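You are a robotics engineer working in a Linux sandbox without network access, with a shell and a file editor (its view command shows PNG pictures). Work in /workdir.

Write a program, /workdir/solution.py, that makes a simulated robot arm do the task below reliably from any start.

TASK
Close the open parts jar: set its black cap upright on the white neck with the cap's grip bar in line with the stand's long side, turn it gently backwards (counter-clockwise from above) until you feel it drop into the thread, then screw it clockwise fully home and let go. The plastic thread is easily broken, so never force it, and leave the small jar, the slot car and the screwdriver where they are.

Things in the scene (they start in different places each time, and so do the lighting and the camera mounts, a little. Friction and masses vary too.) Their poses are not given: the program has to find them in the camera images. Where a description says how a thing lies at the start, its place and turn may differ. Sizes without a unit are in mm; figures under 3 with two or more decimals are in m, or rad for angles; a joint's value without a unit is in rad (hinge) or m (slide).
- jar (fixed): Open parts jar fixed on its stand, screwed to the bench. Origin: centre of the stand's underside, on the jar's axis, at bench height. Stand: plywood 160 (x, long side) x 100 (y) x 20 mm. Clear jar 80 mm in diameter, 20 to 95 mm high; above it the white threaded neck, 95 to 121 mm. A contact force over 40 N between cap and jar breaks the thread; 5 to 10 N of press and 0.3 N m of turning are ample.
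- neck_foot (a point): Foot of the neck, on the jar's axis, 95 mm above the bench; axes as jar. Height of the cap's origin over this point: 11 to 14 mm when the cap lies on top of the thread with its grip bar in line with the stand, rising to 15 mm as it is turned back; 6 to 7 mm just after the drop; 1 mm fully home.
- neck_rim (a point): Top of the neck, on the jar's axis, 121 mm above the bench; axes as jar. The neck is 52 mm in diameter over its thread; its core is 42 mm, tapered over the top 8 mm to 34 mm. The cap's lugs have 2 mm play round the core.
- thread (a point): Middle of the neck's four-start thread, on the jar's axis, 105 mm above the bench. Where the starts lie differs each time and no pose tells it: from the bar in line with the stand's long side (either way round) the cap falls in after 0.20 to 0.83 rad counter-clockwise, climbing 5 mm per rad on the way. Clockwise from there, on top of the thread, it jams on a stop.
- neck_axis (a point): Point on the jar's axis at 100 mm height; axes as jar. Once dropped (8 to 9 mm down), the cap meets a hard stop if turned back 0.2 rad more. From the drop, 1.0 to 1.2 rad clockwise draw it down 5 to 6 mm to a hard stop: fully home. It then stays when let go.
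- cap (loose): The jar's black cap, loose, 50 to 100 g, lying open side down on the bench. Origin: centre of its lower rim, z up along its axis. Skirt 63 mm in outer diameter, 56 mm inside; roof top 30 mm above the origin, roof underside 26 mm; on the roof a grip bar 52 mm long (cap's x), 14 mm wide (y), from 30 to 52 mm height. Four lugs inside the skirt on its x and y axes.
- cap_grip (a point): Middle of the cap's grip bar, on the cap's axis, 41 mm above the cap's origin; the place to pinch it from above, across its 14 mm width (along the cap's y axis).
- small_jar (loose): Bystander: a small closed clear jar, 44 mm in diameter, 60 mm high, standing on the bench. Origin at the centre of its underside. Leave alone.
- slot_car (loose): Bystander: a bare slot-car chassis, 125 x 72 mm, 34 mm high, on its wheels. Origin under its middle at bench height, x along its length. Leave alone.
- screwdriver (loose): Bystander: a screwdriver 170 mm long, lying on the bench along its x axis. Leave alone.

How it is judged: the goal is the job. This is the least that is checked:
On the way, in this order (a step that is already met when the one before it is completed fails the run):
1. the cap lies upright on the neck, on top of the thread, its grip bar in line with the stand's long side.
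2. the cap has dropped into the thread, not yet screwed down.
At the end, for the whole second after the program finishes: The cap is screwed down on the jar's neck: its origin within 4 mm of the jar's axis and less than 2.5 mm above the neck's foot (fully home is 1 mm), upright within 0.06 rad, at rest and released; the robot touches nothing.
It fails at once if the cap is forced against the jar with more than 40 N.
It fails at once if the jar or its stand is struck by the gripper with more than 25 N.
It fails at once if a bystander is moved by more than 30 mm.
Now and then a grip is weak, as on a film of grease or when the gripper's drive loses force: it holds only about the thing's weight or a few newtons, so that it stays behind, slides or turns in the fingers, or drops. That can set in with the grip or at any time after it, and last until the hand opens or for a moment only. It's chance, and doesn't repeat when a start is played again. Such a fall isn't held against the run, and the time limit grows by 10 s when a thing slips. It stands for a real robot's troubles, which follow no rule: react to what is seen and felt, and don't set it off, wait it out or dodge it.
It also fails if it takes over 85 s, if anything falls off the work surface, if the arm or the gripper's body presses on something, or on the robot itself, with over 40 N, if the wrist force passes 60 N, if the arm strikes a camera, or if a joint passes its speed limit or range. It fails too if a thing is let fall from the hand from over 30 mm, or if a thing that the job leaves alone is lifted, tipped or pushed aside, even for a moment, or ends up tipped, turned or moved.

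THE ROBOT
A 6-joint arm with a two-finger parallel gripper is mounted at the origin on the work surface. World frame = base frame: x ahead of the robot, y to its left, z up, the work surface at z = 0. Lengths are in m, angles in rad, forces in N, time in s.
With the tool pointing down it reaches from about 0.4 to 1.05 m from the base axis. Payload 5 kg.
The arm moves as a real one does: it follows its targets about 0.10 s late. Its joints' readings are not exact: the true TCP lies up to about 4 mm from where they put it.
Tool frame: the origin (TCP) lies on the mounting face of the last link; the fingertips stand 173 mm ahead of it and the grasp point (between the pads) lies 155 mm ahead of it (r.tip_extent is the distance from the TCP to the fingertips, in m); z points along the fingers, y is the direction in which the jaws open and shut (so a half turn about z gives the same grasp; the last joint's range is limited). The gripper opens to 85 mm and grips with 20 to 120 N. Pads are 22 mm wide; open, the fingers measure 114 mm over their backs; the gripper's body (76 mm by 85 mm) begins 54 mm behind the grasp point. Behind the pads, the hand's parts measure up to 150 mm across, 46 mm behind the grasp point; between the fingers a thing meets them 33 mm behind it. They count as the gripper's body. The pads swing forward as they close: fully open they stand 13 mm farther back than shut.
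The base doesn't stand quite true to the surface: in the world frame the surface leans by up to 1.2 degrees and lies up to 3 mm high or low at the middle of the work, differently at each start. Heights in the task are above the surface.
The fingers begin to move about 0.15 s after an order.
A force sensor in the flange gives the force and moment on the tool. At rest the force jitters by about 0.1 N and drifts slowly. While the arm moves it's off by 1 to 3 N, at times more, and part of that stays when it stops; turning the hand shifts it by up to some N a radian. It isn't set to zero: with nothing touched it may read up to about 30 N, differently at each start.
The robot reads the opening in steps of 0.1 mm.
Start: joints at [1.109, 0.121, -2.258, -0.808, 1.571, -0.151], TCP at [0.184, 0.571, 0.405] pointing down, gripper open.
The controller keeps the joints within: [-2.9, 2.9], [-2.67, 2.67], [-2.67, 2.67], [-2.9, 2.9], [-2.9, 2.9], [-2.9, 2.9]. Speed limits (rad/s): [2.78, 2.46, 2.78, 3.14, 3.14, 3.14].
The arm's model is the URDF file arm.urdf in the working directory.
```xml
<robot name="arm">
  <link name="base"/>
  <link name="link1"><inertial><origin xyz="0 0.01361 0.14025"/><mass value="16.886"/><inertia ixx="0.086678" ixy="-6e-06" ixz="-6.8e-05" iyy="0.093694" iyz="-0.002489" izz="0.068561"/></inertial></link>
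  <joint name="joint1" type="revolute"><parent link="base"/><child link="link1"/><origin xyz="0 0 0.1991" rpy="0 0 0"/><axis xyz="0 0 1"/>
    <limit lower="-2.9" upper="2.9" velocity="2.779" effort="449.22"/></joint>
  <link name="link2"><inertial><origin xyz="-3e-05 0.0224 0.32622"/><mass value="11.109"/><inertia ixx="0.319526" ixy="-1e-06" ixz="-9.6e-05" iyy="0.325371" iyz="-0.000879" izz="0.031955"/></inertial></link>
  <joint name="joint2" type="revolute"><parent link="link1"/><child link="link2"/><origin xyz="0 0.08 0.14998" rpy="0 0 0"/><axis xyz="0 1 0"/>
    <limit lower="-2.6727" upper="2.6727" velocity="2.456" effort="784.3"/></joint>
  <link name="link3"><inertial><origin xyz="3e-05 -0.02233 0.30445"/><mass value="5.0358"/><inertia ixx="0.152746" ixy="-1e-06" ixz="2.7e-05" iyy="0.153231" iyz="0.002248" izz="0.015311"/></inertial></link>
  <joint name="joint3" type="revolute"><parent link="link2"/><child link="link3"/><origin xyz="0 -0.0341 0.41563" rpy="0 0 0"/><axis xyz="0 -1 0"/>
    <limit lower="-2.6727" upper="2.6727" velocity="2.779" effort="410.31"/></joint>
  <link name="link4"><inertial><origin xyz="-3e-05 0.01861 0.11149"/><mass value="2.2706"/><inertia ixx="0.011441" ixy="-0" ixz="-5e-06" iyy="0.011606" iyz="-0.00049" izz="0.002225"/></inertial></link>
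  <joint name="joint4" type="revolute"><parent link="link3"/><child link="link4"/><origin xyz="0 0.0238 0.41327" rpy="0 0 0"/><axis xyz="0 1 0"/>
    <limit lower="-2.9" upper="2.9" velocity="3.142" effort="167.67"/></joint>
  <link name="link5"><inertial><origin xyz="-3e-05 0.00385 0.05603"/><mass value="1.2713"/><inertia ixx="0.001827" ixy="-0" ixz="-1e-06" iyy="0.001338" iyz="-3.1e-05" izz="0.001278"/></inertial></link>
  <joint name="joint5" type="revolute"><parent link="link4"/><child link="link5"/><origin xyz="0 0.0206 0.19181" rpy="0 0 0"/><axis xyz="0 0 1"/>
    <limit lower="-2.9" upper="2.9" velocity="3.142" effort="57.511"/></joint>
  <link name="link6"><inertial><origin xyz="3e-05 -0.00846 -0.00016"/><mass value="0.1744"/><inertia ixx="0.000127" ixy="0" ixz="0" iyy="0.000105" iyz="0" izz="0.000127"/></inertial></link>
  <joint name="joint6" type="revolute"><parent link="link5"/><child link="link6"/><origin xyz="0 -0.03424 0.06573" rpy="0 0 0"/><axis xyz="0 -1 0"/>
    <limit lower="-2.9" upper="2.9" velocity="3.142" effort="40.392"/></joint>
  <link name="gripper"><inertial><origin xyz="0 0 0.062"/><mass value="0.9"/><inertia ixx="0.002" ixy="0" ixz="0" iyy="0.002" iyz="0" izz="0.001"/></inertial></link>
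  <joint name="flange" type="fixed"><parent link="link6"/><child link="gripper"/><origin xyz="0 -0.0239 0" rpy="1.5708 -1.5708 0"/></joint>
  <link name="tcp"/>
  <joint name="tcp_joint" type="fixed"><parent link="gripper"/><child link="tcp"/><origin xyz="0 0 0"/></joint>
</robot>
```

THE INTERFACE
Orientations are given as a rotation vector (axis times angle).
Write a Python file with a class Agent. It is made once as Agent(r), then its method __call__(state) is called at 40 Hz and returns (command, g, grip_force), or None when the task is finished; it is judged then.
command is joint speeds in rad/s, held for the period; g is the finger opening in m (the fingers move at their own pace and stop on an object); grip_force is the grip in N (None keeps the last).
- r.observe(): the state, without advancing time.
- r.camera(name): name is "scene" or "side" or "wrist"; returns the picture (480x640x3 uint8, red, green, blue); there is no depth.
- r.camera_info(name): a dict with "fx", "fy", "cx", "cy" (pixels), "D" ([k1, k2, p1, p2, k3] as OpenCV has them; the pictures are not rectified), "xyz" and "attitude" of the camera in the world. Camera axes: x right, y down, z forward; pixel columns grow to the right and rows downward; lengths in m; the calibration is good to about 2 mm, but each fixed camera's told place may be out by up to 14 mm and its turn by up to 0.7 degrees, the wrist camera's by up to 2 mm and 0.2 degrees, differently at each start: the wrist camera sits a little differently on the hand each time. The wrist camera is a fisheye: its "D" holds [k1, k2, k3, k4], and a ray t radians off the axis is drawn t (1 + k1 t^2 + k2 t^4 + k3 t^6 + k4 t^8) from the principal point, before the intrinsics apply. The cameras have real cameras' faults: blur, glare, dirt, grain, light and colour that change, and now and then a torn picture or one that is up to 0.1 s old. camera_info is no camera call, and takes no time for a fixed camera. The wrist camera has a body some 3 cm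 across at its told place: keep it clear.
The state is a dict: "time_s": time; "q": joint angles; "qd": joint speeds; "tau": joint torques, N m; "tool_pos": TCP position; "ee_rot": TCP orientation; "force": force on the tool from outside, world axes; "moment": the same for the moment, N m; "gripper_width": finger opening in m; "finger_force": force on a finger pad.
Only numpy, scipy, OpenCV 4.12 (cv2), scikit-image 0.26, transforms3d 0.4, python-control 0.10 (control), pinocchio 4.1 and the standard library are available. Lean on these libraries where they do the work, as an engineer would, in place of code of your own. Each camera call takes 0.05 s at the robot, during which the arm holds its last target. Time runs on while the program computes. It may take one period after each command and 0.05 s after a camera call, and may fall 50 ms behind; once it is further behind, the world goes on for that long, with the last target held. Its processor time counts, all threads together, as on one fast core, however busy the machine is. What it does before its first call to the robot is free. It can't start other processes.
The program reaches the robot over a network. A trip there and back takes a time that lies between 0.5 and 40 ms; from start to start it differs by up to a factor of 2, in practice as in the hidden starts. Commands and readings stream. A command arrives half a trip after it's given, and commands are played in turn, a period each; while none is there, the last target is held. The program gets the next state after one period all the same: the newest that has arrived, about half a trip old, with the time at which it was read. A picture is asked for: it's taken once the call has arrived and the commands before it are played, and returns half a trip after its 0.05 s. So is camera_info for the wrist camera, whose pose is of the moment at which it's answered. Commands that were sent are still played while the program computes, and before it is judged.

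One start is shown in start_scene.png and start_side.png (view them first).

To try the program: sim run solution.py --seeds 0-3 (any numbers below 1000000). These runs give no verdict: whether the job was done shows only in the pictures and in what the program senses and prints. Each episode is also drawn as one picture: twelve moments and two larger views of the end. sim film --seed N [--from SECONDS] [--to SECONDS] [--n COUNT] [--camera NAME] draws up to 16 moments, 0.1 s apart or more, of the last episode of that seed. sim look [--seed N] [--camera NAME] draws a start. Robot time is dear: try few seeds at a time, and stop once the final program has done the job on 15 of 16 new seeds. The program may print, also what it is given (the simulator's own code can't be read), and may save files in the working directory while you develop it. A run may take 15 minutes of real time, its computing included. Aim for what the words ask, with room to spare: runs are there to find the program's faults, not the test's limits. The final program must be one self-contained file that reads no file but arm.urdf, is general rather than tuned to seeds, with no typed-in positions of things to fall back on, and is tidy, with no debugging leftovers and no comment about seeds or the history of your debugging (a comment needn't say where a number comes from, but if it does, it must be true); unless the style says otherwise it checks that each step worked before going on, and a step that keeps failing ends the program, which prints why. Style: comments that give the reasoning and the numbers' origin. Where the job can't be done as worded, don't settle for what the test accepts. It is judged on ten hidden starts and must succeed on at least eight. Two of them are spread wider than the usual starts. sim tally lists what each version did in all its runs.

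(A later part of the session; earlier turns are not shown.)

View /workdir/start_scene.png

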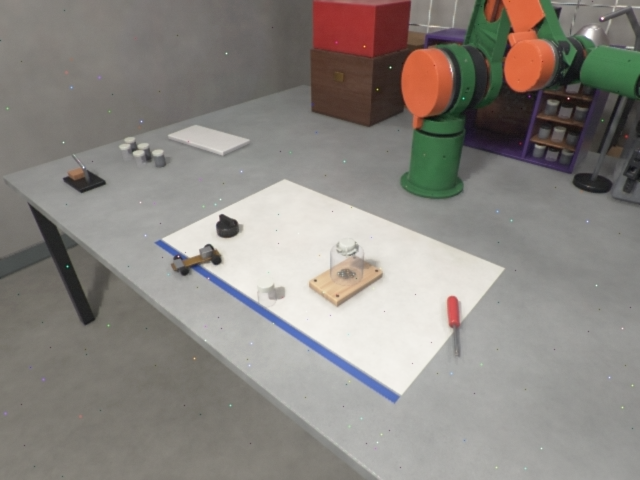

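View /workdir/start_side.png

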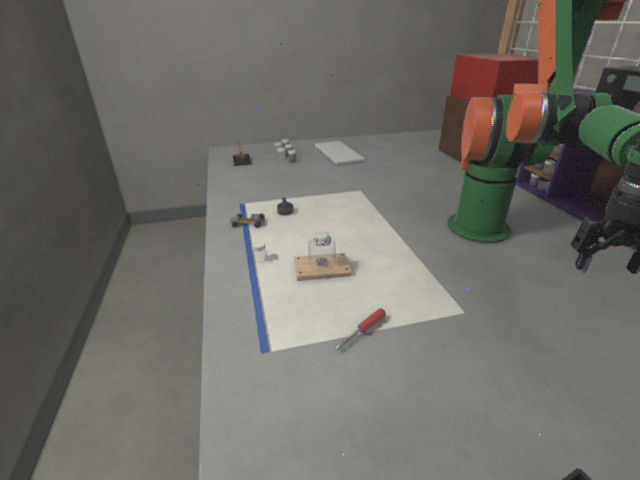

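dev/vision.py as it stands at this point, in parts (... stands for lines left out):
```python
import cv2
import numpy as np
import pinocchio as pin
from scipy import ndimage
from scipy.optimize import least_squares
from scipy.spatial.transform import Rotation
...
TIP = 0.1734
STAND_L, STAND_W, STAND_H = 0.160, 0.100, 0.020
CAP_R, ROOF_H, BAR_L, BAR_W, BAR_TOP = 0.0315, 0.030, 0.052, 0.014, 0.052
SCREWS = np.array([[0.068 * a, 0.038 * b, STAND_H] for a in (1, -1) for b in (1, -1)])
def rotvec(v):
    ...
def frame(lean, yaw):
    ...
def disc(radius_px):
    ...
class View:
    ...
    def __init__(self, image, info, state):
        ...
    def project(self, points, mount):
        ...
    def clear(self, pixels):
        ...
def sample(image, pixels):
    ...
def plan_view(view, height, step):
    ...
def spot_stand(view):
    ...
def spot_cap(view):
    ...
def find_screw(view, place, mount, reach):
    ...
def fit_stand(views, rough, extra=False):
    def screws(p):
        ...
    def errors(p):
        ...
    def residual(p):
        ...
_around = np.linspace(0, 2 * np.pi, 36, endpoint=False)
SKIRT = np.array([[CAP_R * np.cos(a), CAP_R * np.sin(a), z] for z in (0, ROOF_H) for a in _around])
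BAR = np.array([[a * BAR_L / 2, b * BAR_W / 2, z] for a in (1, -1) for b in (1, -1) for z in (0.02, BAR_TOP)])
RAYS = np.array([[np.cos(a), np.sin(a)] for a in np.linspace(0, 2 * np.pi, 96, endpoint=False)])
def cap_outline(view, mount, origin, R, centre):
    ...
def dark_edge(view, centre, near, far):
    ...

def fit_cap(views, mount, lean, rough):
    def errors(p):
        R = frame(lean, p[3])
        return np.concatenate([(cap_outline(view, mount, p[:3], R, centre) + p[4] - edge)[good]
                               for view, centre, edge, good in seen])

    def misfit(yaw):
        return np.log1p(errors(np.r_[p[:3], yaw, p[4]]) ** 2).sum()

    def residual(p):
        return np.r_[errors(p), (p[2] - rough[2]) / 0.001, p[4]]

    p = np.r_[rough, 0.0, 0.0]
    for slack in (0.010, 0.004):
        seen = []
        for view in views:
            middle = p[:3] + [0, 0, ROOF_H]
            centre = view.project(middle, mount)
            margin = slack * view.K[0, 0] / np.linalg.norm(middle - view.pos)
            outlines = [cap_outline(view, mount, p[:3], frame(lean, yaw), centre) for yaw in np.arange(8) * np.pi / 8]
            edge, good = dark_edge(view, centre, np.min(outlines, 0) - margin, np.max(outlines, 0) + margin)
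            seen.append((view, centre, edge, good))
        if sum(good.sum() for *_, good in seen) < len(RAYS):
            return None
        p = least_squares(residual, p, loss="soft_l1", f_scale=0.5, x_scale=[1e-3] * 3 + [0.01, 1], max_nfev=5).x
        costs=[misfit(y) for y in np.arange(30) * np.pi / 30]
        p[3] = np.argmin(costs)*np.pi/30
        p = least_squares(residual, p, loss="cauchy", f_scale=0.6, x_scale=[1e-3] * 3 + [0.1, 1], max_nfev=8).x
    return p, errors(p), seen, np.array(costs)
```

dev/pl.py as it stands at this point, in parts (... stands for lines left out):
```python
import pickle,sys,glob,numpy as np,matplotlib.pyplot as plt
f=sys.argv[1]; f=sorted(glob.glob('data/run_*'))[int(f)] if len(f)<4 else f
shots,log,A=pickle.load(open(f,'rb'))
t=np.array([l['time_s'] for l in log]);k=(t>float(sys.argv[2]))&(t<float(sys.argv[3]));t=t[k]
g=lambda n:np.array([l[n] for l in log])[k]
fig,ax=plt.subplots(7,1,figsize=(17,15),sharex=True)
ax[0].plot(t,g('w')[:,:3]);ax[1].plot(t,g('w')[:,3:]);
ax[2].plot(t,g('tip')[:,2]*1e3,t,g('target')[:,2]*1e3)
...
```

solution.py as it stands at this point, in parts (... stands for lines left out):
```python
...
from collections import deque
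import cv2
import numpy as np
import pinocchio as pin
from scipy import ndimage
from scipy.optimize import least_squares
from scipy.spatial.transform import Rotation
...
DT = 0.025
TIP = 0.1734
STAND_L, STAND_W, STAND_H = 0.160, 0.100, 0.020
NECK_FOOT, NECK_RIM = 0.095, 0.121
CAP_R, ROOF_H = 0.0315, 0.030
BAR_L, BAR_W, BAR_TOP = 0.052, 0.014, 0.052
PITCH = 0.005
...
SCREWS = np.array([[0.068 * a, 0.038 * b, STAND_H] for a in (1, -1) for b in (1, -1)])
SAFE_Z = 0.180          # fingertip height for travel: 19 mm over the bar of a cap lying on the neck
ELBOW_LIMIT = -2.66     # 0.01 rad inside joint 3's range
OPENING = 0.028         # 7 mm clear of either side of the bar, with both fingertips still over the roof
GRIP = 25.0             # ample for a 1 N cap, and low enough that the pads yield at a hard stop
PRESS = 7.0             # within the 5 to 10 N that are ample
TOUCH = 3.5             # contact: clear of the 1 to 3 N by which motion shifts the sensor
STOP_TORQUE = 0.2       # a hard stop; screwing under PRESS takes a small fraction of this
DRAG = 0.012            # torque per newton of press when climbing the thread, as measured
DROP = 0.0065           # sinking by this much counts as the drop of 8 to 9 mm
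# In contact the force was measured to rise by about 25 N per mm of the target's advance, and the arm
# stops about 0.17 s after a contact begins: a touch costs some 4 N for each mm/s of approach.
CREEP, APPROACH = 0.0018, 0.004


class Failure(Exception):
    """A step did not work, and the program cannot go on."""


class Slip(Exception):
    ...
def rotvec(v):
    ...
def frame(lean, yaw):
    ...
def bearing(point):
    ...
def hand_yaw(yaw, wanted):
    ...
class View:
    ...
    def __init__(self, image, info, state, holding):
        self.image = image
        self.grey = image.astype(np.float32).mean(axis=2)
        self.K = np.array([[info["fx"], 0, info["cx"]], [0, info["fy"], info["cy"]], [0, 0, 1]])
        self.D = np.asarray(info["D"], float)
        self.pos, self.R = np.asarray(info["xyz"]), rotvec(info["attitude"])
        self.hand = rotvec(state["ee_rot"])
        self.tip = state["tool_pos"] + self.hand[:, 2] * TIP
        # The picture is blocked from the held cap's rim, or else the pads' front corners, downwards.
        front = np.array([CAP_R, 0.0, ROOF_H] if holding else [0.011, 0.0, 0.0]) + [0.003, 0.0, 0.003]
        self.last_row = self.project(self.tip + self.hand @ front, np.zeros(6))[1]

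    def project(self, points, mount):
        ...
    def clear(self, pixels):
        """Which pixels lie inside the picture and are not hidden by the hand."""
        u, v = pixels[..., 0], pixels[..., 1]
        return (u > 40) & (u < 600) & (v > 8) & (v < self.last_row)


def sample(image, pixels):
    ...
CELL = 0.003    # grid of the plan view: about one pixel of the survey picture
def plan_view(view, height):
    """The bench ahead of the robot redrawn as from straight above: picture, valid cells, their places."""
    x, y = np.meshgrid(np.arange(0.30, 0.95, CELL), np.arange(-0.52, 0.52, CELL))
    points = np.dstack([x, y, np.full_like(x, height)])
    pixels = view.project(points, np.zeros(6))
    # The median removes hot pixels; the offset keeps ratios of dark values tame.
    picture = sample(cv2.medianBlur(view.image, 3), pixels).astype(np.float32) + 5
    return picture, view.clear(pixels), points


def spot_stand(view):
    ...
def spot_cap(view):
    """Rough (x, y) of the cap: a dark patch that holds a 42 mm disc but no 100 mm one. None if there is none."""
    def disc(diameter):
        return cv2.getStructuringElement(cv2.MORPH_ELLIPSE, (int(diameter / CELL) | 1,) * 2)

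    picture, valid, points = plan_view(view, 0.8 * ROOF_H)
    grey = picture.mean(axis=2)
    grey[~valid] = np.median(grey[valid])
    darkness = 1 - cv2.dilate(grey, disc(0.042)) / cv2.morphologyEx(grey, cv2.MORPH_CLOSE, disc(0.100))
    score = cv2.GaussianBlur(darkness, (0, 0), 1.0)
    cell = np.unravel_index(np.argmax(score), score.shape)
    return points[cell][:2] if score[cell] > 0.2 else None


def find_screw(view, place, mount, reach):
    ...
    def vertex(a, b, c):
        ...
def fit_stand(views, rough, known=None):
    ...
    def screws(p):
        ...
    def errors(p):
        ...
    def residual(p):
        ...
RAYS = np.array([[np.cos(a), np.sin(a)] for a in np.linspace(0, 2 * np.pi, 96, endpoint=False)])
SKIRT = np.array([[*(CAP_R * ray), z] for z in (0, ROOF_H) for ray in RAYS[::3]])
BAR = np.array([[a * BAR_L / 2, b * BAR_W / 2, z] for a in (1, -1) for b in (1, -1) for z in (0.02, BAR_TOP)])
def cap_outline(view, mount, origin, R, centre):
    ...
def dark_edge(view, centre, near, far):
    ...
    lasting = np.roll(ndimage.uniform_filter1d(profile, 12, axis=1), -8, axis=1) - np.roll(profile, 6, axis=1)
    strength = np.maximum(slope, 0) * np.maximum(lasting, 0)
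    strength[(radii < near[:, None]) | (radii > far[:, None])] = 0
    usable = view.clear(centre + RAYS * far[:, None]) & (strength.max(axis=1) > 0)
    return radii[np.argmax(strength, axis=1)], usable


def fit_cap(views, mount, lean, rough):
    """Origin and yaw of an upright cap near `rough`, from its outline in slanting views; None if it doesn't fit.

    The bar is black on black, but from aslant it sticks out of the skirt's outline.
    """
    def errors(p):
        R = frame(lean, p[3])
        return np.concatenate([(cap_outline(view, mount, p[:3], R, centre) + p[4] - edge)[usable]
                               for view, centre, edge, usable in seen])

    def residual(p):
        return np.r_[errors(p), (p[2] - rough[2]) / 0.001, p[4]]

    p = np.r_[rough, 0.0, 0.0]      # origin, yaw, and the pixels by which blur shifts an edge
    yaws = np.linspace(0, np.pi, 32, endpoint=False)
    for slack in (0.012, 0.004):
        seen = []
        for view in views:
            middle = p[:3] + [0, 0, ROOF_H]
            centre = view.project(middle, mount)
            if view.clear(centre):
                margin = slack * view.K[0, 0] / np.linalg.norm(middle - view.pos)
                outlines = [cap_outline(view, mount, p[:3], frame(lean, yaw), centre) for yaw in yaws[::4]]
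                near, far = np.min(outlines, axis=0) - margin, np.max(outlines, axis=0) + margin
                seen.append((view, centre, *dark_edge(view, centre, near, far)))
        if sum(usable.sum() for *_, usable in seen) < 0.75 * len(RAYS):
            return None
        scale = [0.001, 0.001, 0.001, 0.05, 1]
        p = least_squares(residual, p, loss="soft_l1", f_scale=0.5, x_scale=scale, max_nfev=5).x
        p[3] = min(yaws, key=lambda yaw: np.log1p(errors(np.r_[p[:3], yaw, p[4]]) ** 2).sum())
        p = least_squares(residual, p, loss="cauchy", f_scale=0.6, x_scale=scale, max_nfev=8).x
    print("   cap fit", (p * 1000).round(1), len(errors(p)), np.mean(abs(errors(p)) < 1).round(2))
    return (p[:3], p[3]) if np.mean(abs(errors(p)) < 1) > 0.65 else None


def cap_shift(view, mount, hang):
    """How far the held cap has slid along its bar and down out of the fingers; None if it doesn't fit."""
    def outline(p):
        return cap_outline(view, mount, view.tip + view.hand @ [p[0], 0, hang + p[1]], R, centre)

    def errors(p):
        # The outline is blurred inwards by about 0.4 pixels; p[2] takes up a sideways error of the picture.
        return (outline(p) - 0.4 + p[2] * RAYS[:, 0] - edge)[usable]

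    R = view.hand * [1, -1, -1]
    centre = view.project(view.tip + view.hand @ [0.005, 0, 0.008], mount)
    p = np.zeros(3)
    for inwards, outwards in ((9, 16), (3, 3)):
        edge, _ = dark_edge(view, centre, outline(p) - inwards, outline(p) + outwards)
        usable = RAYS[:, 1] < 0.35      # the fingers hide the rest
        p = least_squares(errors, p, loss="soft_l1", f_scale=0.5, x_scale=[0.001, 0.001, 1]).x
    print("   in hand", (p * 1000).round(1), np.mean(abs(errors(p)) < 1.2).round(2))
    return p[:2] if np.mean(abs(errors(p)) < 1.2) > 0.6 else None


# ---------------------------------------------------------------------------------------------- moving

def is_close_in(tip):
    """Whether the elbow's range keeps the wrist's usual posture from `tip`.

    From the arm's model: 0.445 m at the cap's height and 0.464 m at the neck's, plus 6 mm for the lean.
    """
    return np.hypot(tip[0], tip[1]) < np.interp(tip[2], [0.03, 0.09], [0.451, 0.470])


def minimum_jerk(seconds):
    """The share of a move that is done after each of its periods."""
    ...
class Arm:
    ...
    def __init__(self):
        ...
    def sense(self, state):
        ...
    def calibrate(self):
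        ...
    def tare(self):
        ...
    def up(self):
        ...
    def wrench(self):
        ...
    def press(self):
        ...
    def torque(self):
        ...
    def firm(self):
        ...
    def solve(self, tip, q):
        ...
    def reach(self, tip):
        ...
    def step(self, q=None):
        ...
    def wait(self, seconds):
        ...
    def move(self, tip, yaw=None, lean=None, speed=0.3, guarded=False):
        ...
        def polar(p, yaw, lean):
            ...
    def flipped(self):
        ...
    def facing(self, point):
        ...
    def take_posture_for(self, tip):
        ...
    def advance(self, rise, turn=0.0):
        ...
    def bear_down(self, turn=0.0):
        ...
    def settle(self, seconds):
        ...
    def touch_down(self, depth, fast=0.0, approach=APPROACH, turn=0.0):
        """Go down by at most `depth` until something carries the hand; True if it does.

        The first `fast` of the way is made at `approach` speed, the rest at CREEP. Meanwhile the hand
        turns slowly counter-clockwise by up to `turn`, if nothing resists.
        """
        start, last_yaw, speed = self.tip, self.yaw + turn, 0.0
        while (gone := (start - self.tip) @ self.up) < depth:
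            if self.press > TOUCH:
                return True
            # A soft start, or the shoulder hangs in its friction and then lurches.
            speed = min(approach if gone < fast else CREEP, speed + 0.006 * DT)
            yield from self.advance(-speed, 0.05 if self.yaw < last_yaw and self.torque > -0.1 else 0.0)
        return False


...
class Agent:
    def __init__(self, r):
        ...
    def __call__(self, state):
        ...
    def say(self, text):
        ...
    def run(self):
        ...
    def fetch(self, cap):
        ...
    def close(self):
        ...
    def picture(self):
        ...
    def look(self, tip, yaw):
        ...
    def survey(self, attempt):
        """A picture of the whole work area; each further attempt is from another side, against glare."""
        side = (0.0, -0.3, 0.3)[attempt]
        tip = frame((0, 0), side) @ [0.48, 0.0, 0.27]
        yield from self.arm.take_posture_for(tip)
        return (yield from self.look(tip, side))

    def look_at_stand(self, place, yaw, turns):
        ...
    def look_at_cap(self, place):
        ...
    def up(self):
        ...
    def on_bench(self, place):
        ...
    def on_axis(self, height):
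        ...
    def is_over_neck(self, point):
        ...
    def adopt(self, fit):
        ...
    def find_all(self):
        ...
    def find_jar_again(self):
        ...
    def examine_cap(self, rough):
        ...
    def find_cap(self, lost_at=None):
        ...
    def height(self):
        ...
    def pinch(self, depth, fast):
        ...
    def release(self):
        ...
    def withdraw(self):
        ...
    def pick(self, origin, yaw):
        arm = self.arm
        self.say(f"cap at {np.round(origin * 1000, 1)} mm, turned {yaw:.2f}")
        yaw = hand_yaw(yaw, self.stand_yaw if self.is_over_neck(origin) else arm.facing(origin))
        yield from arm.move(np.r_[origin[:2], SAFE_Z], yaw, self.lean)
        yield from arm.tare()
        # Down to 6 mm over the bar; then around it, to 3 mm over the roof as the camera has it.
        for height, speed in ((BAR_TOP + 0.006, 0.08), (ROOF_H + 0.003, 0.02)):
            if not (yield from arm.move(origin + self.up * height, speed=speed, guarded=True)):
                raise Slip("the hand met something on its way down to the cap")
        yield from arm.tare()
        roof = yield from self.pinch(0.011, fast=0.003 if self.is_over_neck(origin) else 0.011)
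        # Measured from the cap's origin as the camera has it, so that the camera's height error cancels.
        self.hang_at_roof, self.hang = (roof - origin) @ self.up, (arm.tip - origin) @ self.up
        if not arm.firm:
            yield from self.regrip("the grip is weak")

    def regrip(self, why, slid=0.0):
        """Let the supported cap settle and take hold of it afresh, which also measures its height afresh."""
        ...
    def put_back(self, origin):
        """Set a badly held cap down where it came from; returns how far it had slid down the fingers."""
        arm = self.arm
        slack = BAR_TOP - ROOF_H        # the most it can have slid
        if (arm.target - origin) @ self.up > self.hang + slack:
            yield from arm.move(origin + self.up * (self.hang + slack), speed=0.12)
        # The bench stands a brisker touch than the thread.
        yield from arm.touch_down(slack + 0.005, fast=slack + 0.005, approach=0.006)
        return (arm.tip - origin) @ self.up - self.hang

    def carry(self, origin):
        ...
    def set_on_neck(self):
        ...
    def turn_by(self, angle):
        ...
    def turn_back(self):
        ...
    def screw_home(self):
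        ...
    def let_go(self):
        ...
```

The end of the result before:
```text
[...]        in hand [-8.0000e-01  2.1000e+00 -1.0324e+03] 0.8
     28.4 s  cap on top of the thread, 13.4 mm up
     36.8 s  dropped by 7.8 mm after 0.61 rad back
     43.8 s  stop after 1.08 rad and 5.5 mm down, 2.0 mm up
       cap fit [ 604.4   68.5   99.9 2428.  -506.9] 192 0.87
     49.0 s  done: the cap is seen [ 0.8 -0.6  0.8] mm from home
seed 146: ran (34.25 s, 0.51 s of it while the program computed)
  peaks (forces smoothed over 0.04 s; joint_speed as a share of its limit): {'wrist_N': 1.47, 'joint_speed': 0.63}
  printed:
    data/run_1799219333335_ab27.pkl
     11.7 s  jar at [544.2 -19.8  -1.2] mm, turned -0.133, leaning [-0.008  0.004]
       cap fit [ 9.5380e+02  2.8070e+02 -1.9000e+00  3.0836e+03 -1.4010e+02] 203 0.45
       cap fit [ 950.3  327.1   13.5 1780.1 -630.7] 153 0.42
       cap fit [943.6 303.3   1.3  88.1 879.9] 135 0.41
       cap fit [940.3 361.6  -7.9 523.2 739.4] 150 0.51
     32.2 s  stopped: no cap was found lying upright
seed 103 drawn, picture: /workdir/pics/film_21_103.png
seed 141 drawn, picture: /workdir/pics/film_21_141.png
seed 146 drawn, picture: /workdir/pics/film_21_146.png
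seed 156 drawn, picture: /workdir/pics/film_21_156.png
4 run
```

```bash
cd /workdir; cat > dev/show2.py <<'EOF'
import pickle,sys,cv2,numpy as np
shots=pickle.load(open(sys.argv[1],'rb'))[0]
ims=[s[0][:340,:,::-1] for s in shots][:9]
while len(ims)%3: ims.append(ims[0]*0)
cv2.imwrite(sys.argv[2],np.vstack([np.hstack(ims[i:i+3]) for i in range(0,len(ims),3)]))
EOF
python dev/show2.py data/run_1799219333338_4d24.pkl pics/t0.png; python dev/show2.py data/run_1799219333335_ab27.pkl pics/t1.png
```

View /workdir/pics/t0.png

View /workdir/pics/t1.png

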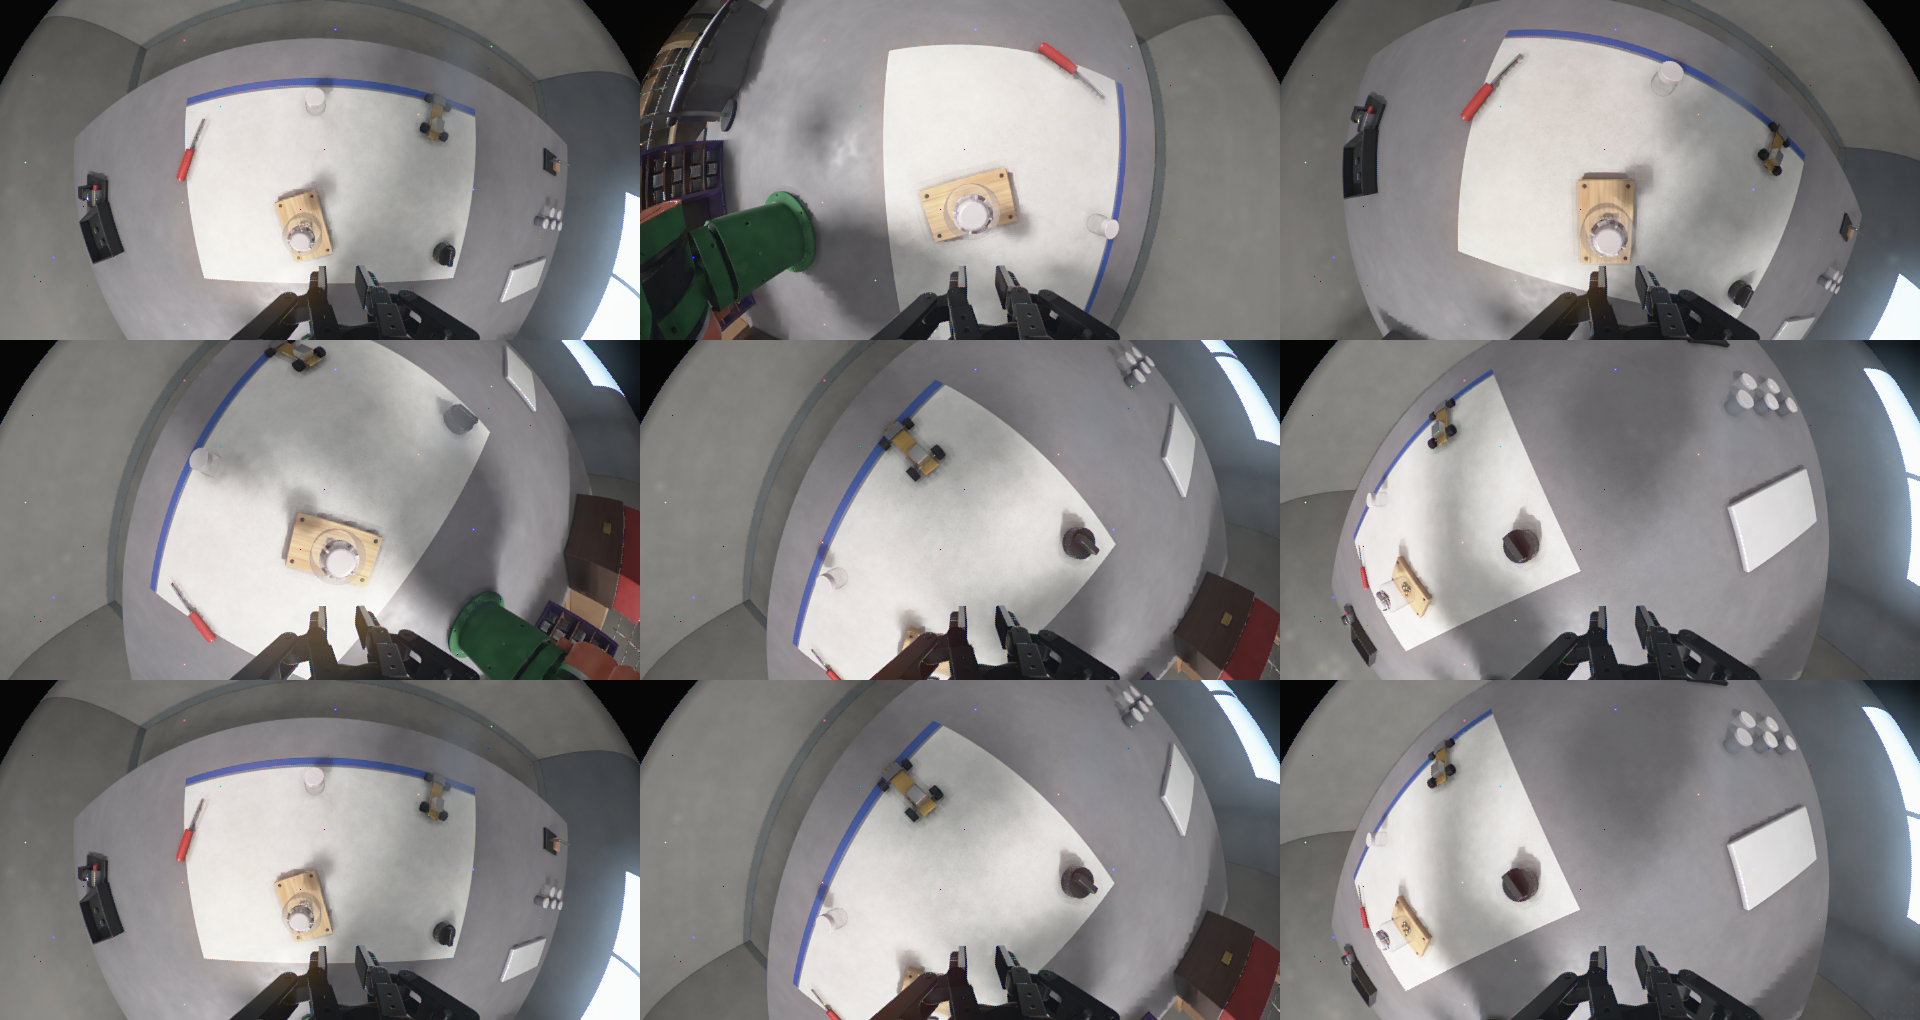

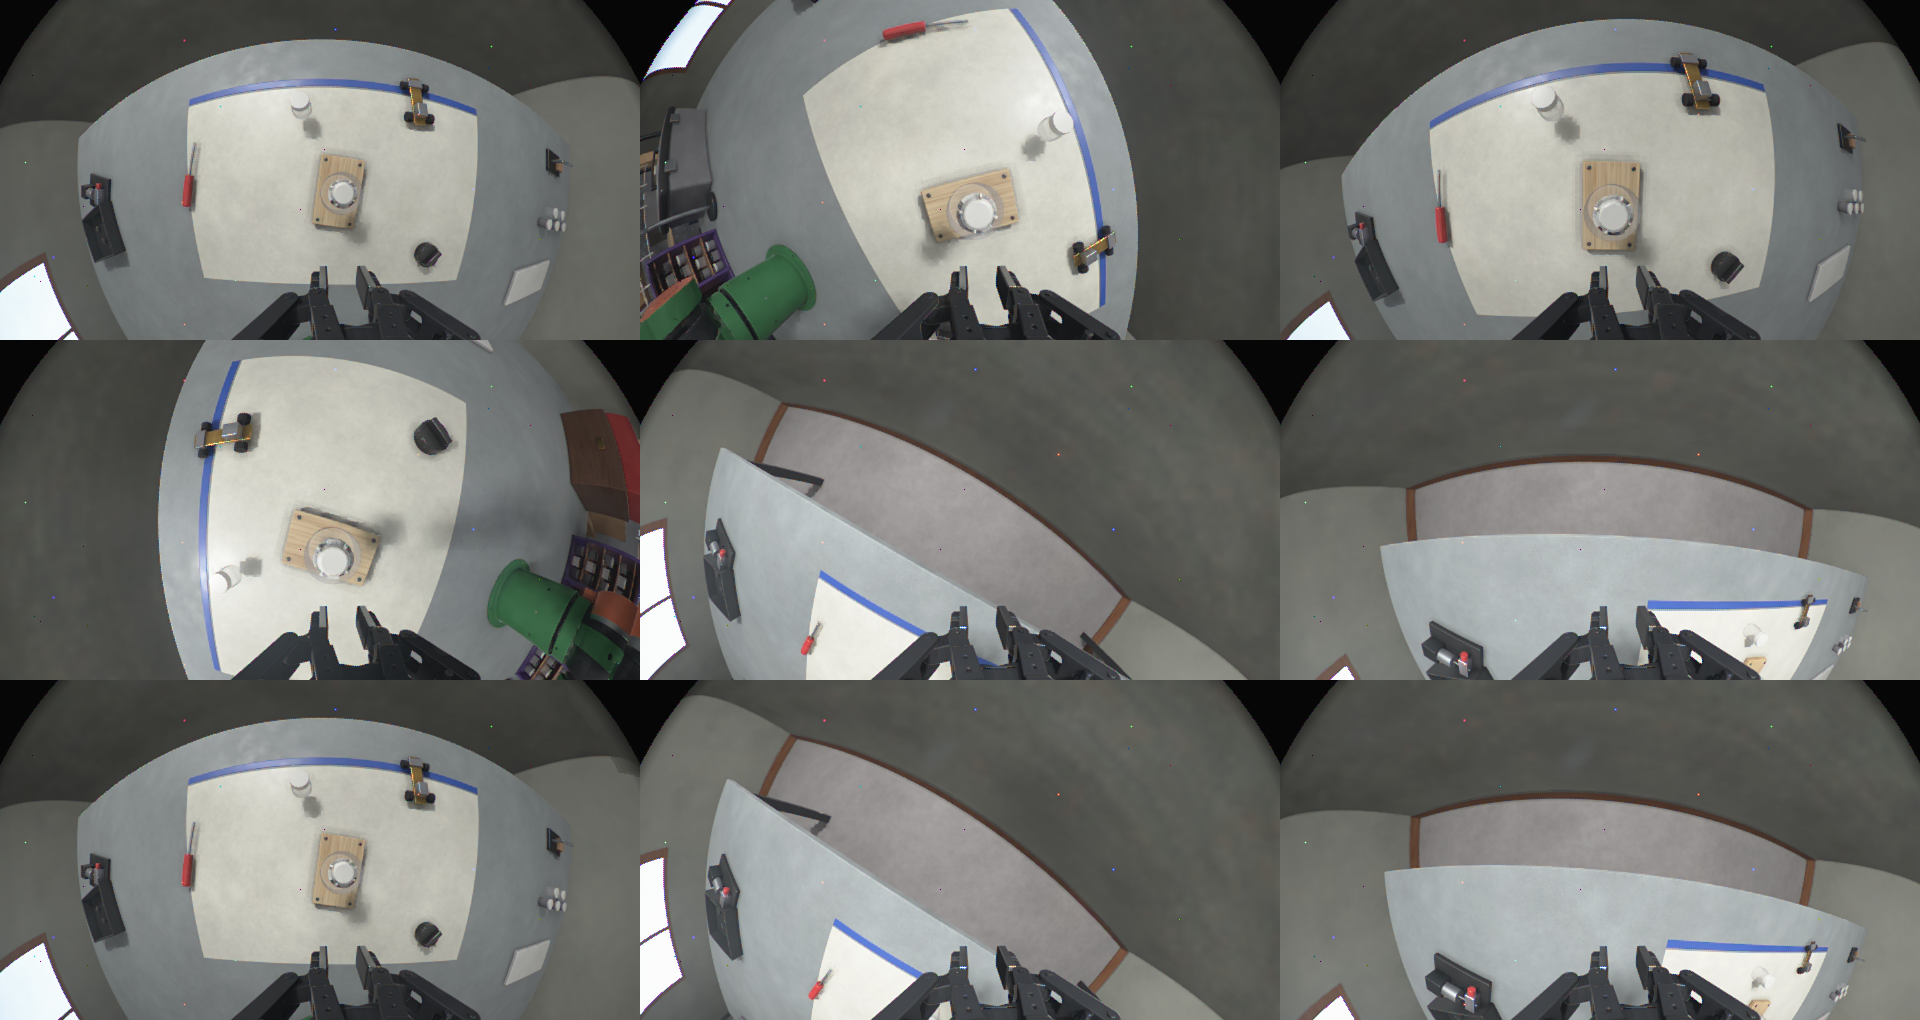

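```bash
cd /workdir; python - <<'EOF'
s=open('solution.py').read()
def rep(a,b):
    global s
    assert s.count(a)==1,(s.count(a),a); s=s.replace(a,b)
def between(a,b,new):
    global s
    i=s.index(a);j=s.index(b,i) if b else len(s); s=s[:i]+new+s[j:]
rep('''        # The picture is blocked from the held cap's rim, or else the pads' front corners, downwards.''','''        # The hand's foremost point in the picture: the held cap's rim, or else the pads' front corners.''')
rep("self.last_row = self.project(self.tip + self.hand @ front, np.zeros(6))[1]","self.hand_pixel = self.project(self.tip + self.hand @ front, np.zeros(6))")
rep('''        return (u > 40) & (u < 600) & (v > 8) & (v < self.last_row)''','''        # The hand fills a wedge that widens downwards from its foremost point, as measured in pictures.
        hidden = (v > self.hand_pixel[1]) & (abs(u - self.hand_pixel[0]) < 45 + 1.6 * (v - self.hand_pixel[1]))
        return (u > 40) & (u < 600) & (v > 8) & (v < 340) & ~hidden''')
rep("np.meshgrid(np.arange(0.30, 0.95, CELL), np.arange(-0.52, 0.52, CELL))","np.meshgrid(np.arange(0.22, 0.94, CELL), np.arange(-0.58, 0.58, CELL))")
rep('''    score = cv2.GaussianBlur(darkness, (0, 0), 1.0)
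''','''    # Near the border there is no telling whether a dark patch is small or goes on.
    inner = (slice(int(0.08 / CELL), -int(0.08 / CELL)),) * 2
    score, points = cv2.GaussianBlur(darkness, (0, 0), 1.0)[inner], points[inner]
''')
between("    p = np.r_[rough, 0.0, 0.0]","def cap_shift",'''    def misfit(yaw):
        return np.log1p(errors(np.r_[p[:3], yaw, p[4]]) ** 2).sum()

    p = np.r_[rough, 0.0, 0.0]      # origin, yaw, and the pixels by which blur shifts an edge
    yaws = np.linspace(0, np.pi, 32, endpoint=False)
    scale = [0.001, 0.001, 0.001, 0.05, 1]
    for slack in (0.020, 0.010, 0.004):     # how far from the model the edge is sought
        seen = []
        for view in views:
            middle = p[:3] + [0, 0, ROOF_H]
            centre = view.project(middle, mount)
            if view.clear(centre):
                margin = slack * view.K[0, 0] / np.linalg.norm(middle - view.pos)
                outlines = [cap_outline(view, mount, p[:3], frame(lean, yaw), centre) for yaw in yaws[::4]]
                near, far = np.min(outlines, axis=0) - margin, np.max(outlines, axis=0) + margin
                seen.append((view, centre, *dark_edge(view, centre, near, far)))
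        if sum(usable.sum() for *_, usable in seen) < len(RAYS):
            return None
        p = least_squares(residual, p, loss="soft_l1", f_scale=0.5, x_scale=scale, max_nfev=8).x
        misfits = np.array([misfit(yaw) for yaw in yaws])
        p[3] = yaws[np.argmin(misfits)]
        p = least_squares(residual, p, loss="cauchy", f_scale=0.6, x_scale=scale, max_nfev=8).x
    # Most of the outline must fit, and clearly better than with the bar turned far enough to foul the fingers.
    agreeing = np.mean(abs(errors(p)) < 1)
    lead = misfits[abs(hand_yaw(yaws - p[3], 0.0)) > 0.35].min() - misfits.min()
    print("   cap fit", (p[:3] * 1000).round(1), p[3:].round(2), len(errors(p)), agreeing.round(2), lead.round(1))
    return (p[:3], p[3]) if agreeing > 0.7 and lead > 3 else None


''')
rep('''        yield from arm.tare()
        # Down to 6 mm over the bar; then around it, to 3 mm over the roof as the camera has it.
        for height, speed in ((BAR_TOP + 0.006, 0.08), (ROOF_H + 0.003, 0.02)):
            if not (yield from arm.move(origin + self.up * height, speed=speed, guarded=True)):
                raise Slip("the hand met something on its way down to the cap")
        yield from arm.tare()
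''','''        yield from arm.tare()
        met = not (yield from arm.move(origin + self.up * (BAR_TOP + 0.005), speed=0.08, guarded=True))
        if not met:
            # Past the bar slowly enough that landing on it would do no harm, to 5 mm over the roof.
            yield from arm.tare()
            depth = (arm.tip - origin) @ self.up - ROOF_H - 0.005
            met = yield from arm.touch_down(depth, fast=depth, approach=BRISK)
        if met:
            raise Slip("the hand met something on its way down to the cap")
''')
rep('''        # The bench stands a brisker touch than the thread.
''','')
rep("approach=0.006)","approach=BRISK)")
rep("CREEP, APPROACH = 0.0018, 0.004","CREEP, APPROACH, BRISK = 0.0018, 0.004, 0.007")
rep("speed + 0.006 * DT)","speed + 1.5 * approach * DT)")
rep("[0.48, 0.0, 0.27]","[0.44, 0.0, 0.27]")
rep('''    From the arm's model: 0.445 m at the cap's height and 0.464 m at the neck's, plus 6 mm for the lean.
''','''    The least radius at each height is from the arm's model, plus some 6 mm for the bench's lean.
''')
rep("[0.03, 0.09], [0.451, 0.470])","[0.03, 0.09, 0.16, 0.27], [0.451, 0.470, 0.470, 0.41])")
open('solution.py','w').write(s)
EOF
cat > dev/j.py <<'EOF'
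import sys,glob,pickle,io,contextlib,time; sys.path.insert(0,'.')
import solution as S, numpy as np, cv2
np.set_printoptions(precision=3,suppress=True,linewidth=170)
rng=np.random.default_rng(0)
for f in sorted(glob.glob('data/run_*'))[int(sys.argv[1]):]:
    shots,log,A=pickle.load(open(f,'rb'))
    if 'base' not in A: continue
    V=[S.View(*(s+(False,))[:4]) for s in shots]
    pl=S.spot_cap(V[0]);n=S.frame(A['lean'],0)[:,2];r=np.r_[pl,A['base'][2]-n[:2]@(pl-A['base'][:2])]
    print(f,pl)
    t=time.time();ref=S.fit_cap(V[2:6],A['mount'],A['lean'],r);t=time.time()-t
    S.fit_cap(V[4:6],A['mount'],A['lean'],r)
    if ref is None: continue
    out=[]
    for k in range(6):
        a=k*np.pi/3
        with contextlib.redirect_stdout(io.StringIO()): c=S.fit_cap(V[4:6],A['mount'],A['lean'],r+[.018*np.cos(a),.018*np.sin(a),rng.normal()*.002])
        out.append('--' if c is None else '%.1f/%.2f'%(np.linalg.norm(c[0]-ref[0])*1e3,S.hand_yaw(c[1]-ref[1],0)))
    print('     %.2fs'%t,out)
im=V[0].image[...,::-1].copy();u,v=np.meshgrid(np.arange(640),np.arange(480));im[~V[0].clear(np.dstack([u,v])),1]+=40
shots=pickle.load(open('data/run_1799219333340_5bfb.pkl','rb'))[0];W=S.View(*shots[7]);im2=W.image[...,::-1].copy();im2[~W.clear(np.dstack([u,v])),1]+=40
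cv2.imwrite('pics/t0.png',np.hstack([im,im2]))
EOF
python dev/j.py 0
```

View /workdir/pics/t0.png

```text
data/run_1799217780819.pkl [ 0.508 -0.145]
   cap fit [ 510.5 -142.8   -4.4] [ 0.63 -0.4 ] 384 0.98 89.6
   cap fit [ 510.4 -142.8   -4.4] [ 0.62 -0.4 ] 192 0.97 41.6
     1.19s ['0.1/-0.01', '0.1/-0.01', '0.1/-0.01', '0.1/-0.01', '0.2/-0.01', '0.1/-0.01']
data/run_1799218090919.pkl [ 0.457 -0.316]
   cap fit [ 459.2 -312.9    4. ] [ 2.79 -0.45] 288 0.87 40.2
   cap fit [ 462.4 -307.1   -7.4] [2.82 0.22] 192 0.61 13.5
     0.82s ['--', '--', '--', '0.4/0.00', '0.4/0.00', '0.4/0.00']
data/run_1799218091094.pkl [ 0.634 -0.163]
   cap fit [ 639.3 -167.2    5.9] [ 0.07 -0.46] 350 0.95 53.1
   cap fit [ 639.6 -167.     5.6] [ 0.04 -0.39] 192 0.92 33.6
     1.09s ['0.5/-0.03', '0.5/-0.03', '0.5/-0.03', '0.7/-0.01', '0.5/-0.03', '0.5/-0.03']
data/run_1799218750161_36bb.pkl [ 0.553 -0.355]
   cap fit [ 556.8 -374.9    0.9] [ 0.16 -0.39] 341 0.88 43.9
   cap fit [ 557.6 -374.9    0.3] [ 0.19 -0.36] 192 0.85 33.0
     0.97s ['1.0/0.03', '--', '--', '--', '1.1/0.03', '1.0/0.01']
data/run_1799218750163_4264.pkl [ 0.598 -0.091]
   cap fit [598.9 -98.9  -0.7] [ 1.51 -0.16] 384 0.9 77.8
   cap fit [600.1 -98.8   0.3] [ 1.48 -0.28] 192 0.95 52.6
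     1.03s ['1.7/-0.03', '1.6/-0.03', '1.6/-0.03', '1.6/-0.03', '1.6/-0.03', '1.6/-0.03']
data/run_1799218750285_2e63.pkl [ 0.388 -0.337]
   cap fit [ 390.4 -337.6   -4.7] [ 0.15 -0.49] 364 0.93 86.5
   cap fit [ 391.  -337.6   -5.2] [ 0.12 -0.44] 192 0.9 36.0
     1.00s ['0.7/-0.02', '0.7/0.00', '0.7/-0.02', '0.8/-0.02', '0.8/0.00', '0.8/-0.02']
data/run_1799218752117_69c2.pkl [ 0.454 -0.076]
   cap fit [445.3 -82.3  -1.4] [ 2.48 -0.23] 384 0.93 53.4
   cap fit [445.2 -82.4  -1.1] [ 2.47 -0.3 ] 192 0.93 31.8
     0.95s ['0.2/0.00', '0.3/0.00', '0.3/-0.00', '0.3/-0.00', '0.2/-0.00', '0.3/-0.01']
data/run_1799219333335_ab27.pkl [ 0.394 -0.262]
   cap fit [ 387.7 -273.6   -3.2] [2.4  0.03] 192 0.99 50.1
     0.58s ['--', '--', '--', '--', '--', '--']
data/run_1799219333335_cf0d.pkl [ 0.451 -0.118]
   cap fit [ 453.9 -118.     4.4] [ 2.5  -0.33] 384 0.96 79.9
   cap fit [ 453.9 -118.     4.1] [ 2.5  -0.29] 192 0.96 35.7
     0.98s ['0.3/-0.00', '0.3/-0.00', '0.3/0.00', '0.4/0.00', '0.3/-0.01', '0.3/-0.00']
data/run_1799219333338_4d24.pkl [ 0.391 -0.334]
   cap fit [ 391.  -338.5   -3.9] [ 0.19 -0.42] 361 0.97 68.6
   cap fit [ 390.9 -338.2   -4.6] [ 0.2  -0.41] 192 0.95 30.5
     0.92s ['0.8/0.01', '0.7/0.01', '0.7/0.00', '0.7/0.01', '0.8/0.01', '0.8/0.01']
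data/run_1799219333340_5bfb.pkl [ 0.598 -0.088]
   cap fit [599.7 -98.4  -1. ] [ 1.54 -0.16] 384 0.91 68.2
   cap fit [600.4 -98.9   0.5] [ 1.55 -0.29] 192 0.96 45.7
     1.00s ['1.7/0.01', '1.7/0.01', '1.7/0.02', '1.8/0.02', '1.7/0.02', '1.7/0.02']
```

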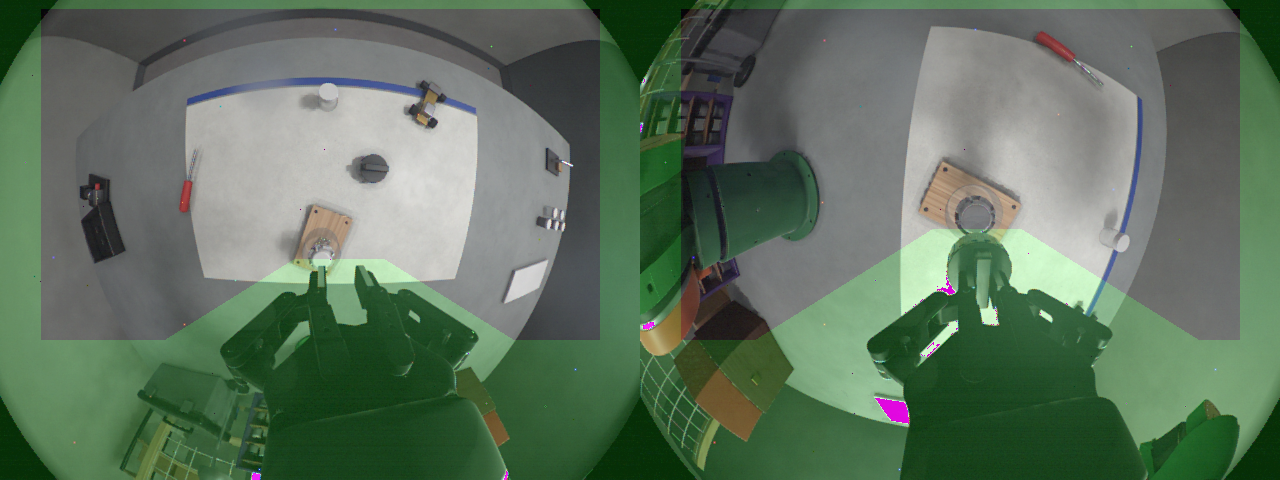

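```bash
cd /workdir; python - <<'EOF'
s=open('solution.py').read()
def rep(a,b):
    global s
    assert s.count(a)==1,(s.count(a),a); s=s.replace(a,b)
rep('''def fit_cap(views''','''def align_cap(views, mount, rough):
    """The place within 30 mm of `rough` where the skirt's whole outline best parts dark from light."""
    x, y = np.meshgrid(*[np.arange(-0.030, 0.031, 0.002)] * 2)
    shifts = np.c_[x.ravel(), y.ravel(), 0 * x.ravel()]
    score = np.zeros(len(shifts))
    for view in views:
        centre = view.project(rough + [0, 0, ROOF_H], mount)
        outline = np.min([cap_outline(view, mount, rough, frame((0, 0), yaw), centre) for yaw in (0, 1, 2)], axis=0)
        centres = view.project(rough + [0, 0, ROOF_H] + shifts, mount)[:, None]
        inside, outside = (centres + RAYS * (outline + margin)[:, None] for margin in (-2.5, 2.0))
        contrast = np.log((sample(view.grey, outside) + 10) / (sample(view.grey, inside) + 10))
        score += np.mean(np.tanh(2 * contrast) * view.clear(outside), axis=1)
    return rough + shifts[np.argmax(score)]


def fit_cap(views''')
rep("p = np.r_[rough, 0.0, 0.0]      # origin, yaw, and the pixels by which blur shifts an edge","# The unknowns: origin, yaw, and the pixels by which blur shifts an edge.\n    p = np.r_[align_cap(views, mount, rough), 0.0, 0.0]")
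rep("for slack in (0.020, 0.010, 0.004): ","for slack in (0.006, 0.004): ")
open('solution.py','w').write(s)
EOF
python dev/j.py 0
```

```text
data/run_1799217780819.pkl [ 0.508 -0.145]
   cap fit [ 510.5 -142.8   -4.4] [ 0.63 -0.39] 384 0.98 89.3
   cap fit [ 510.4 -142.8   -4.5] [ 0.62 -0.39] 192 0.97 41.6
     1.07s ['0.1/-0.01', '0.1/-0.01', '0.1/-0.01', '0.1/-0.01', '0.2/-0.01', '0.1/-0.01']
data/run_1799218090919.pkl [ 0.457 -0.316]
   cap fit [ 459.2 -312.9    4. ] [ 2.8  -0.43] 288 0.87 41.3
   cap fit [ 459.6 -313.     3.8] [ 2.8 -0.4] 192 0.87 26.5
     0.66s ['0.4/-0.00', '0.5/-0.00', '0.4/-0.00', '0.4/-0.00', '0.4/-0.00', '0.5/-0.00']
data/run_1799218091094.pkl [ 0.634 -0.163]
   cap fit [ 639.3 -167.2    5.9] [ 0.07 -0.46] 350 0.95 52.6
   cap fit [ 639.5 -167.     5.6] [ 0.04 -0.38] 192 0.91 32.9
     0.92s ['0.5/-0.03', '0.5/-0.03', '0.6/-0.02', '0.6/-0.02', '0.6/-0.02', '0.6/-0.02']
data/run_1799218750161_36bb.pkl [ 0.553 -0.355]
   cap fit [ 556.8 -374.9    0.9] [ 0.16 -0.38] 341 0.88 44.6
   cap fit [ 557.6 -374.9    0.2] [ 0.19 -0.36] 192 0.83 32.3
     0.77s ['1.0/0.03', '1.0/0.00', '1.1/0.03', '1.0/0.03', '1.0/0.03', '1.0/0.03']
data/run_1799218750163_4264.pkl [ 0.598 -0.091]
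   cap fit [598.9 -98.9  -0.7] [ 1.51 -0.17] 384 0.89 77.4
   cap fit [600.1 -98.8   0.3] [ 1.48 -0.29] 192 0.96 52.4
     0.77s ['1.7/-0.03', '1.6/-0.03', '1.6/-0.03', '1.6/-0.03', '1.6/-0.03', '1.6/-0.03']
data/run_1799218750285_2e63.pkl [ 0.388 -0.337]
   cap fit [ 390.4 -337.6   -4.7] [ 0.14 -0.48] 364 0.94 86.5
   cap fit [ 391.  -337.6   -5.2] [ 0.13 -0.45] 192 0.9 36.3
     0.97s ['0.7/-0.02', '0.8/-0.03', '0.8/-0.02', '0.7/-0.02', '0.8/-0.02', '0.7/-0.02']
data/run_1799218752117_69c2.pkl [ 0.454 -0.076]
   cap fit [445.3 -82.3  -1.4] [ 2.48 -0.23] 384 0.93 52.8
   cap fit [445.2 -82.4  -1.1] [ 2.47 -0.3 ] 192 0.95 31.7
     0.76s ['0.2/-0.01', '0.3/-0.00', '0.2/-0.00', '0.2/-0.01', '0.2/-0.01', '0.2/-0.01']
data/run_1799219333335_ab27.pkl [ 0.394 -0.262]
   cap fit [ 387.4 -273.9   -3.7] [2.4  0.04] 192 0.99 50.9
     0.43s ['--', '--', '--', '--', '--', '--']
data/run_1799219333335_cf0d.pkl [ 0.451 -0.118]
   cap fit [ 453.9 -118.     4.4] [ 2.5  -0.33] 384 0.97 80.6
   cap fit [ 453.9 -118.     4.1] [ 2.5  -0.28] 192 0.96 35.9
     0.70s ['0.3/-0.00', '0.4/-0.00', '0.3/-0.00', '0.4/-0.00', '0.2/-0.00', '0.3/-0.00']
data/run_1799219333338_4d24.pkl [ 0.391 -0.334]
   cap fit [ 391.  -338.5   -3.9] [ 0.19 -0.42] 361 0.97 67.9
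   cap fit [ 390.9 -338.2   -4.6] [ 0.2  -0.41] 192 0.95 30.9
     0.69s ['0.8/0.01', '0.7/0.01', '0.7/0.01', '0.8/0.01', '0.8/0.01', '0.8/0.01']
data/run_1799219333340_5bfb.pkl [ 0.598 -0.088]
   cap fit [599.7 -98.4  -1. ] [ 1.54 -0.17] 384 0.92 68.4
   cap fit [600.4 -98.9   0.5] [ 1.56 -0.29] 192 0.96 45.8
     0.79s ['1.7/0.01', '1.7/0.02', '1.7/0.01', '1.7/0.02', '1.7/0.01', '1.7/0.02']
```

```bash
cd /workdir; sed -i 's/agreeing > 0.7 and lead > 3/agreeing > 0.7 and lead > 8/' solution.py
mk(){ cat > dev/inj_$1.py <<EOF
FAULTS = $2   # (method, delay, seconds, opening)
class Agent(Agent):
    def __init__(self, r):
        super().__init__(r); self.faults = []; todo = list(FAULTS)
        for name in {f[0] for f in FAULTS}:
            def wrap(*a, _f=getattr(self, name), _n=name, **k):
                for f in [f for f in todo if f[0] == _n][:1]:
                    todo.remove(f); t = self.arm.state['time_s'] + f[1]; self.faults.append([t, t + f[2], f[3]]); print('   inject', round(t, 1), f)
                return _f(*a, **k)
            setattr(self, name, wrap)
    def __call__(self, state):
        out = super().__call__(state)
        for f in self.faults:
            if out is not None and f[0] < state['time_s'] < f[1]:
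                if out[1] > 0.02: f[1] = 0
                else: out = (out[0], f[2], out[2])
        return out
EOF
cat solution.py dev/tail.py dev/inj_$1.py > dev/logged_$1.py; }
mk a "[('carry',0.35,0.1,0.0143),('turn_back',1.0,99,0.0139),('screw_home',3.0,99,0.0139)]"
mk b "[('carry',2.0,99,0.0)]"; sed -i 's/else: out = (out\[0\], f\[2\], out\[2\])/else: out = (out[0], 0.0146 if state["time_s"] < f[0] + 0.25 else 0.0, out[2])/' dev/logged_b.py
mk c "[('carry',3.9,0.25,0.0146)]"
for k in a:30 b:31 c:32; do sim run dev/logged_${k%:*}.py --seeds ${k#*:} > data/inj_${k%:*}.txt 2>&1 ; done; cat data/inj_?.txt
```

```text
seed 30: stopped at 85.00 s: out of time (85.0 s, 0.69 s of it while the program computed)
  peaks (forces smoothed over 0.04 s; joint_speed as a share of its limit): {'wrist_N': 13.67, 'joint_speed': 0.71}
  printed:
    data/run_1799219699086_8e07.pkl
     11.0 s  jar at [467.   22.5  -3.8] mm, turned 0.075, leaning [-0.007 -0.012]
       cap fit [ 674.5 -127.9   -1.1] [ 1.53 -0.31] 384 0.93 77.7
     11.0 s  cap at [ 674.5 -127.9   -1.1] mm, turned 1.53
       inject 22.0 ('carry', 0.35, 0.1, 0.0143)
     22.3 s  the cap has left the fingers; looking for it again
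       cap fit [ 6.816e+02 -1.269e+02 -5.000e-01] [ 1.58 -0.36] 192 0.94 47.9
     28.8 s  cap at [ 6.816e+02 -1.269e+02 -5.000e-01] mm, turned 1.58
     50.7 s  jar at [467.7  21.9  -1.3] mm, turned 3.217, leaning [-0.007 -0.013]
       in hand [  -0.8    2.5 -146.8] 0.86
     60.5 s  cap on top of the thread, 10.1 mm up
       inject 61.5 ('turn_back', 1.0, 99, 0.0139)
     61.8 s  the grip has weakened; gripping afresh
     75.5 s  dropped by 7.8 mm after 0.80 rad back
       inject 78.5 ('screw_home', 3.0, 99, 0.0139)
     78.8 s  the grip has weakened; gripping afresh
seed 30 drawn, picture: /workdir/pics/film_22_30.png
1 run
seed 31: ran (73.72 s, 0.81 s of it while the program computed)
  peaks (forces smoothed over 0.04 s; joint_speed as a share of its limit): {'wrist_N': 13.77, 'joint_speed': 0.63}
  printed:
    data/run_1799219948233_e14b.pkl
     10.8 s  jar at [622.8 124.6   1.7] mm, turned -0.023, leaning [ 0.004 -0.02 ]
       cap fit [ 481.1 -358.1   -2.6] [ 1.76 -0.48] 384 0.93 106.6
     10.8 s  cap at [ 481.1 -358.1   -2.6] mm, turned 1.76
       inject 23.7 ('carry', 2.0, 99, 0.0)
     24.2 s  the cap has left the fingers; looking for it again
       cap fit [ 484.5 -279.6   -3.3] [ 2.36 -0.44] 192 0.85 24.0
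     30.4 s  cap at [ 484.5 -279.6   -3.3] mm, turned 2.36
       in hand [   0.     2.3 -277.8] 0.8
     52.0 s  cap on top of the thread, 11.9 mm up
     60.6 s  dropped by 8.0 mm after 0.66 rad back
     67.0 s  stop after 1.05 rad and 5.3 mm down, 1.1 mm up
       cap fit [621.8 123.5  97.7] [ 2.76 -0.65] 192 0.98 79.4
     72.2 s  done: the cap is seen [ 0.9 -0.7  0.1] mm from home
seed 31 drawn, picture: /workdir/pics/film_23_31.png
1 run
seed 32: ran (74.05 s, 0.79 s of it while the program computed)
  peaks (forces smoothed over 0.04 s; joint_speed as a share of its limit): {'wrist_N': 13.88, 'joint_speed': 0.67}
  printed:
    data/run_1799220164784_de68.pkl
     10.8 s  jar at [4.609e+02 8.820e+01 4.000e-01] mm, turned -0.143, leaning [ 0.    -0.005]
       cap fit [ 511.4 -238.7    1.4] [ 1.18 -0.35] 384 0.93 107.3
     10.8 s  cap at [ 511.4 -238.7    1.4] mm, turned 1.18
       inject 26.2 ('carry', 3.9, 0.25, 0.0146)
     28.6 s  the cap has left the fingers; looking for it again
       cap fit [392.8   6.4  15.2] [ 0.38 -0.34] 192 0.64 3.4
       cap fit [393.1   7.9  13.7] [1.56 0.07] 192 0.57 5.3
       cap fit [393.    6.5  15. ] [ 0.37 -0.3 ] 192 0.62 3.6
     72.0 s  stopped: no cap was found lying upright
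seed 32 drawn, picture: /workdir/pics/film_24_32.png
1 run
```

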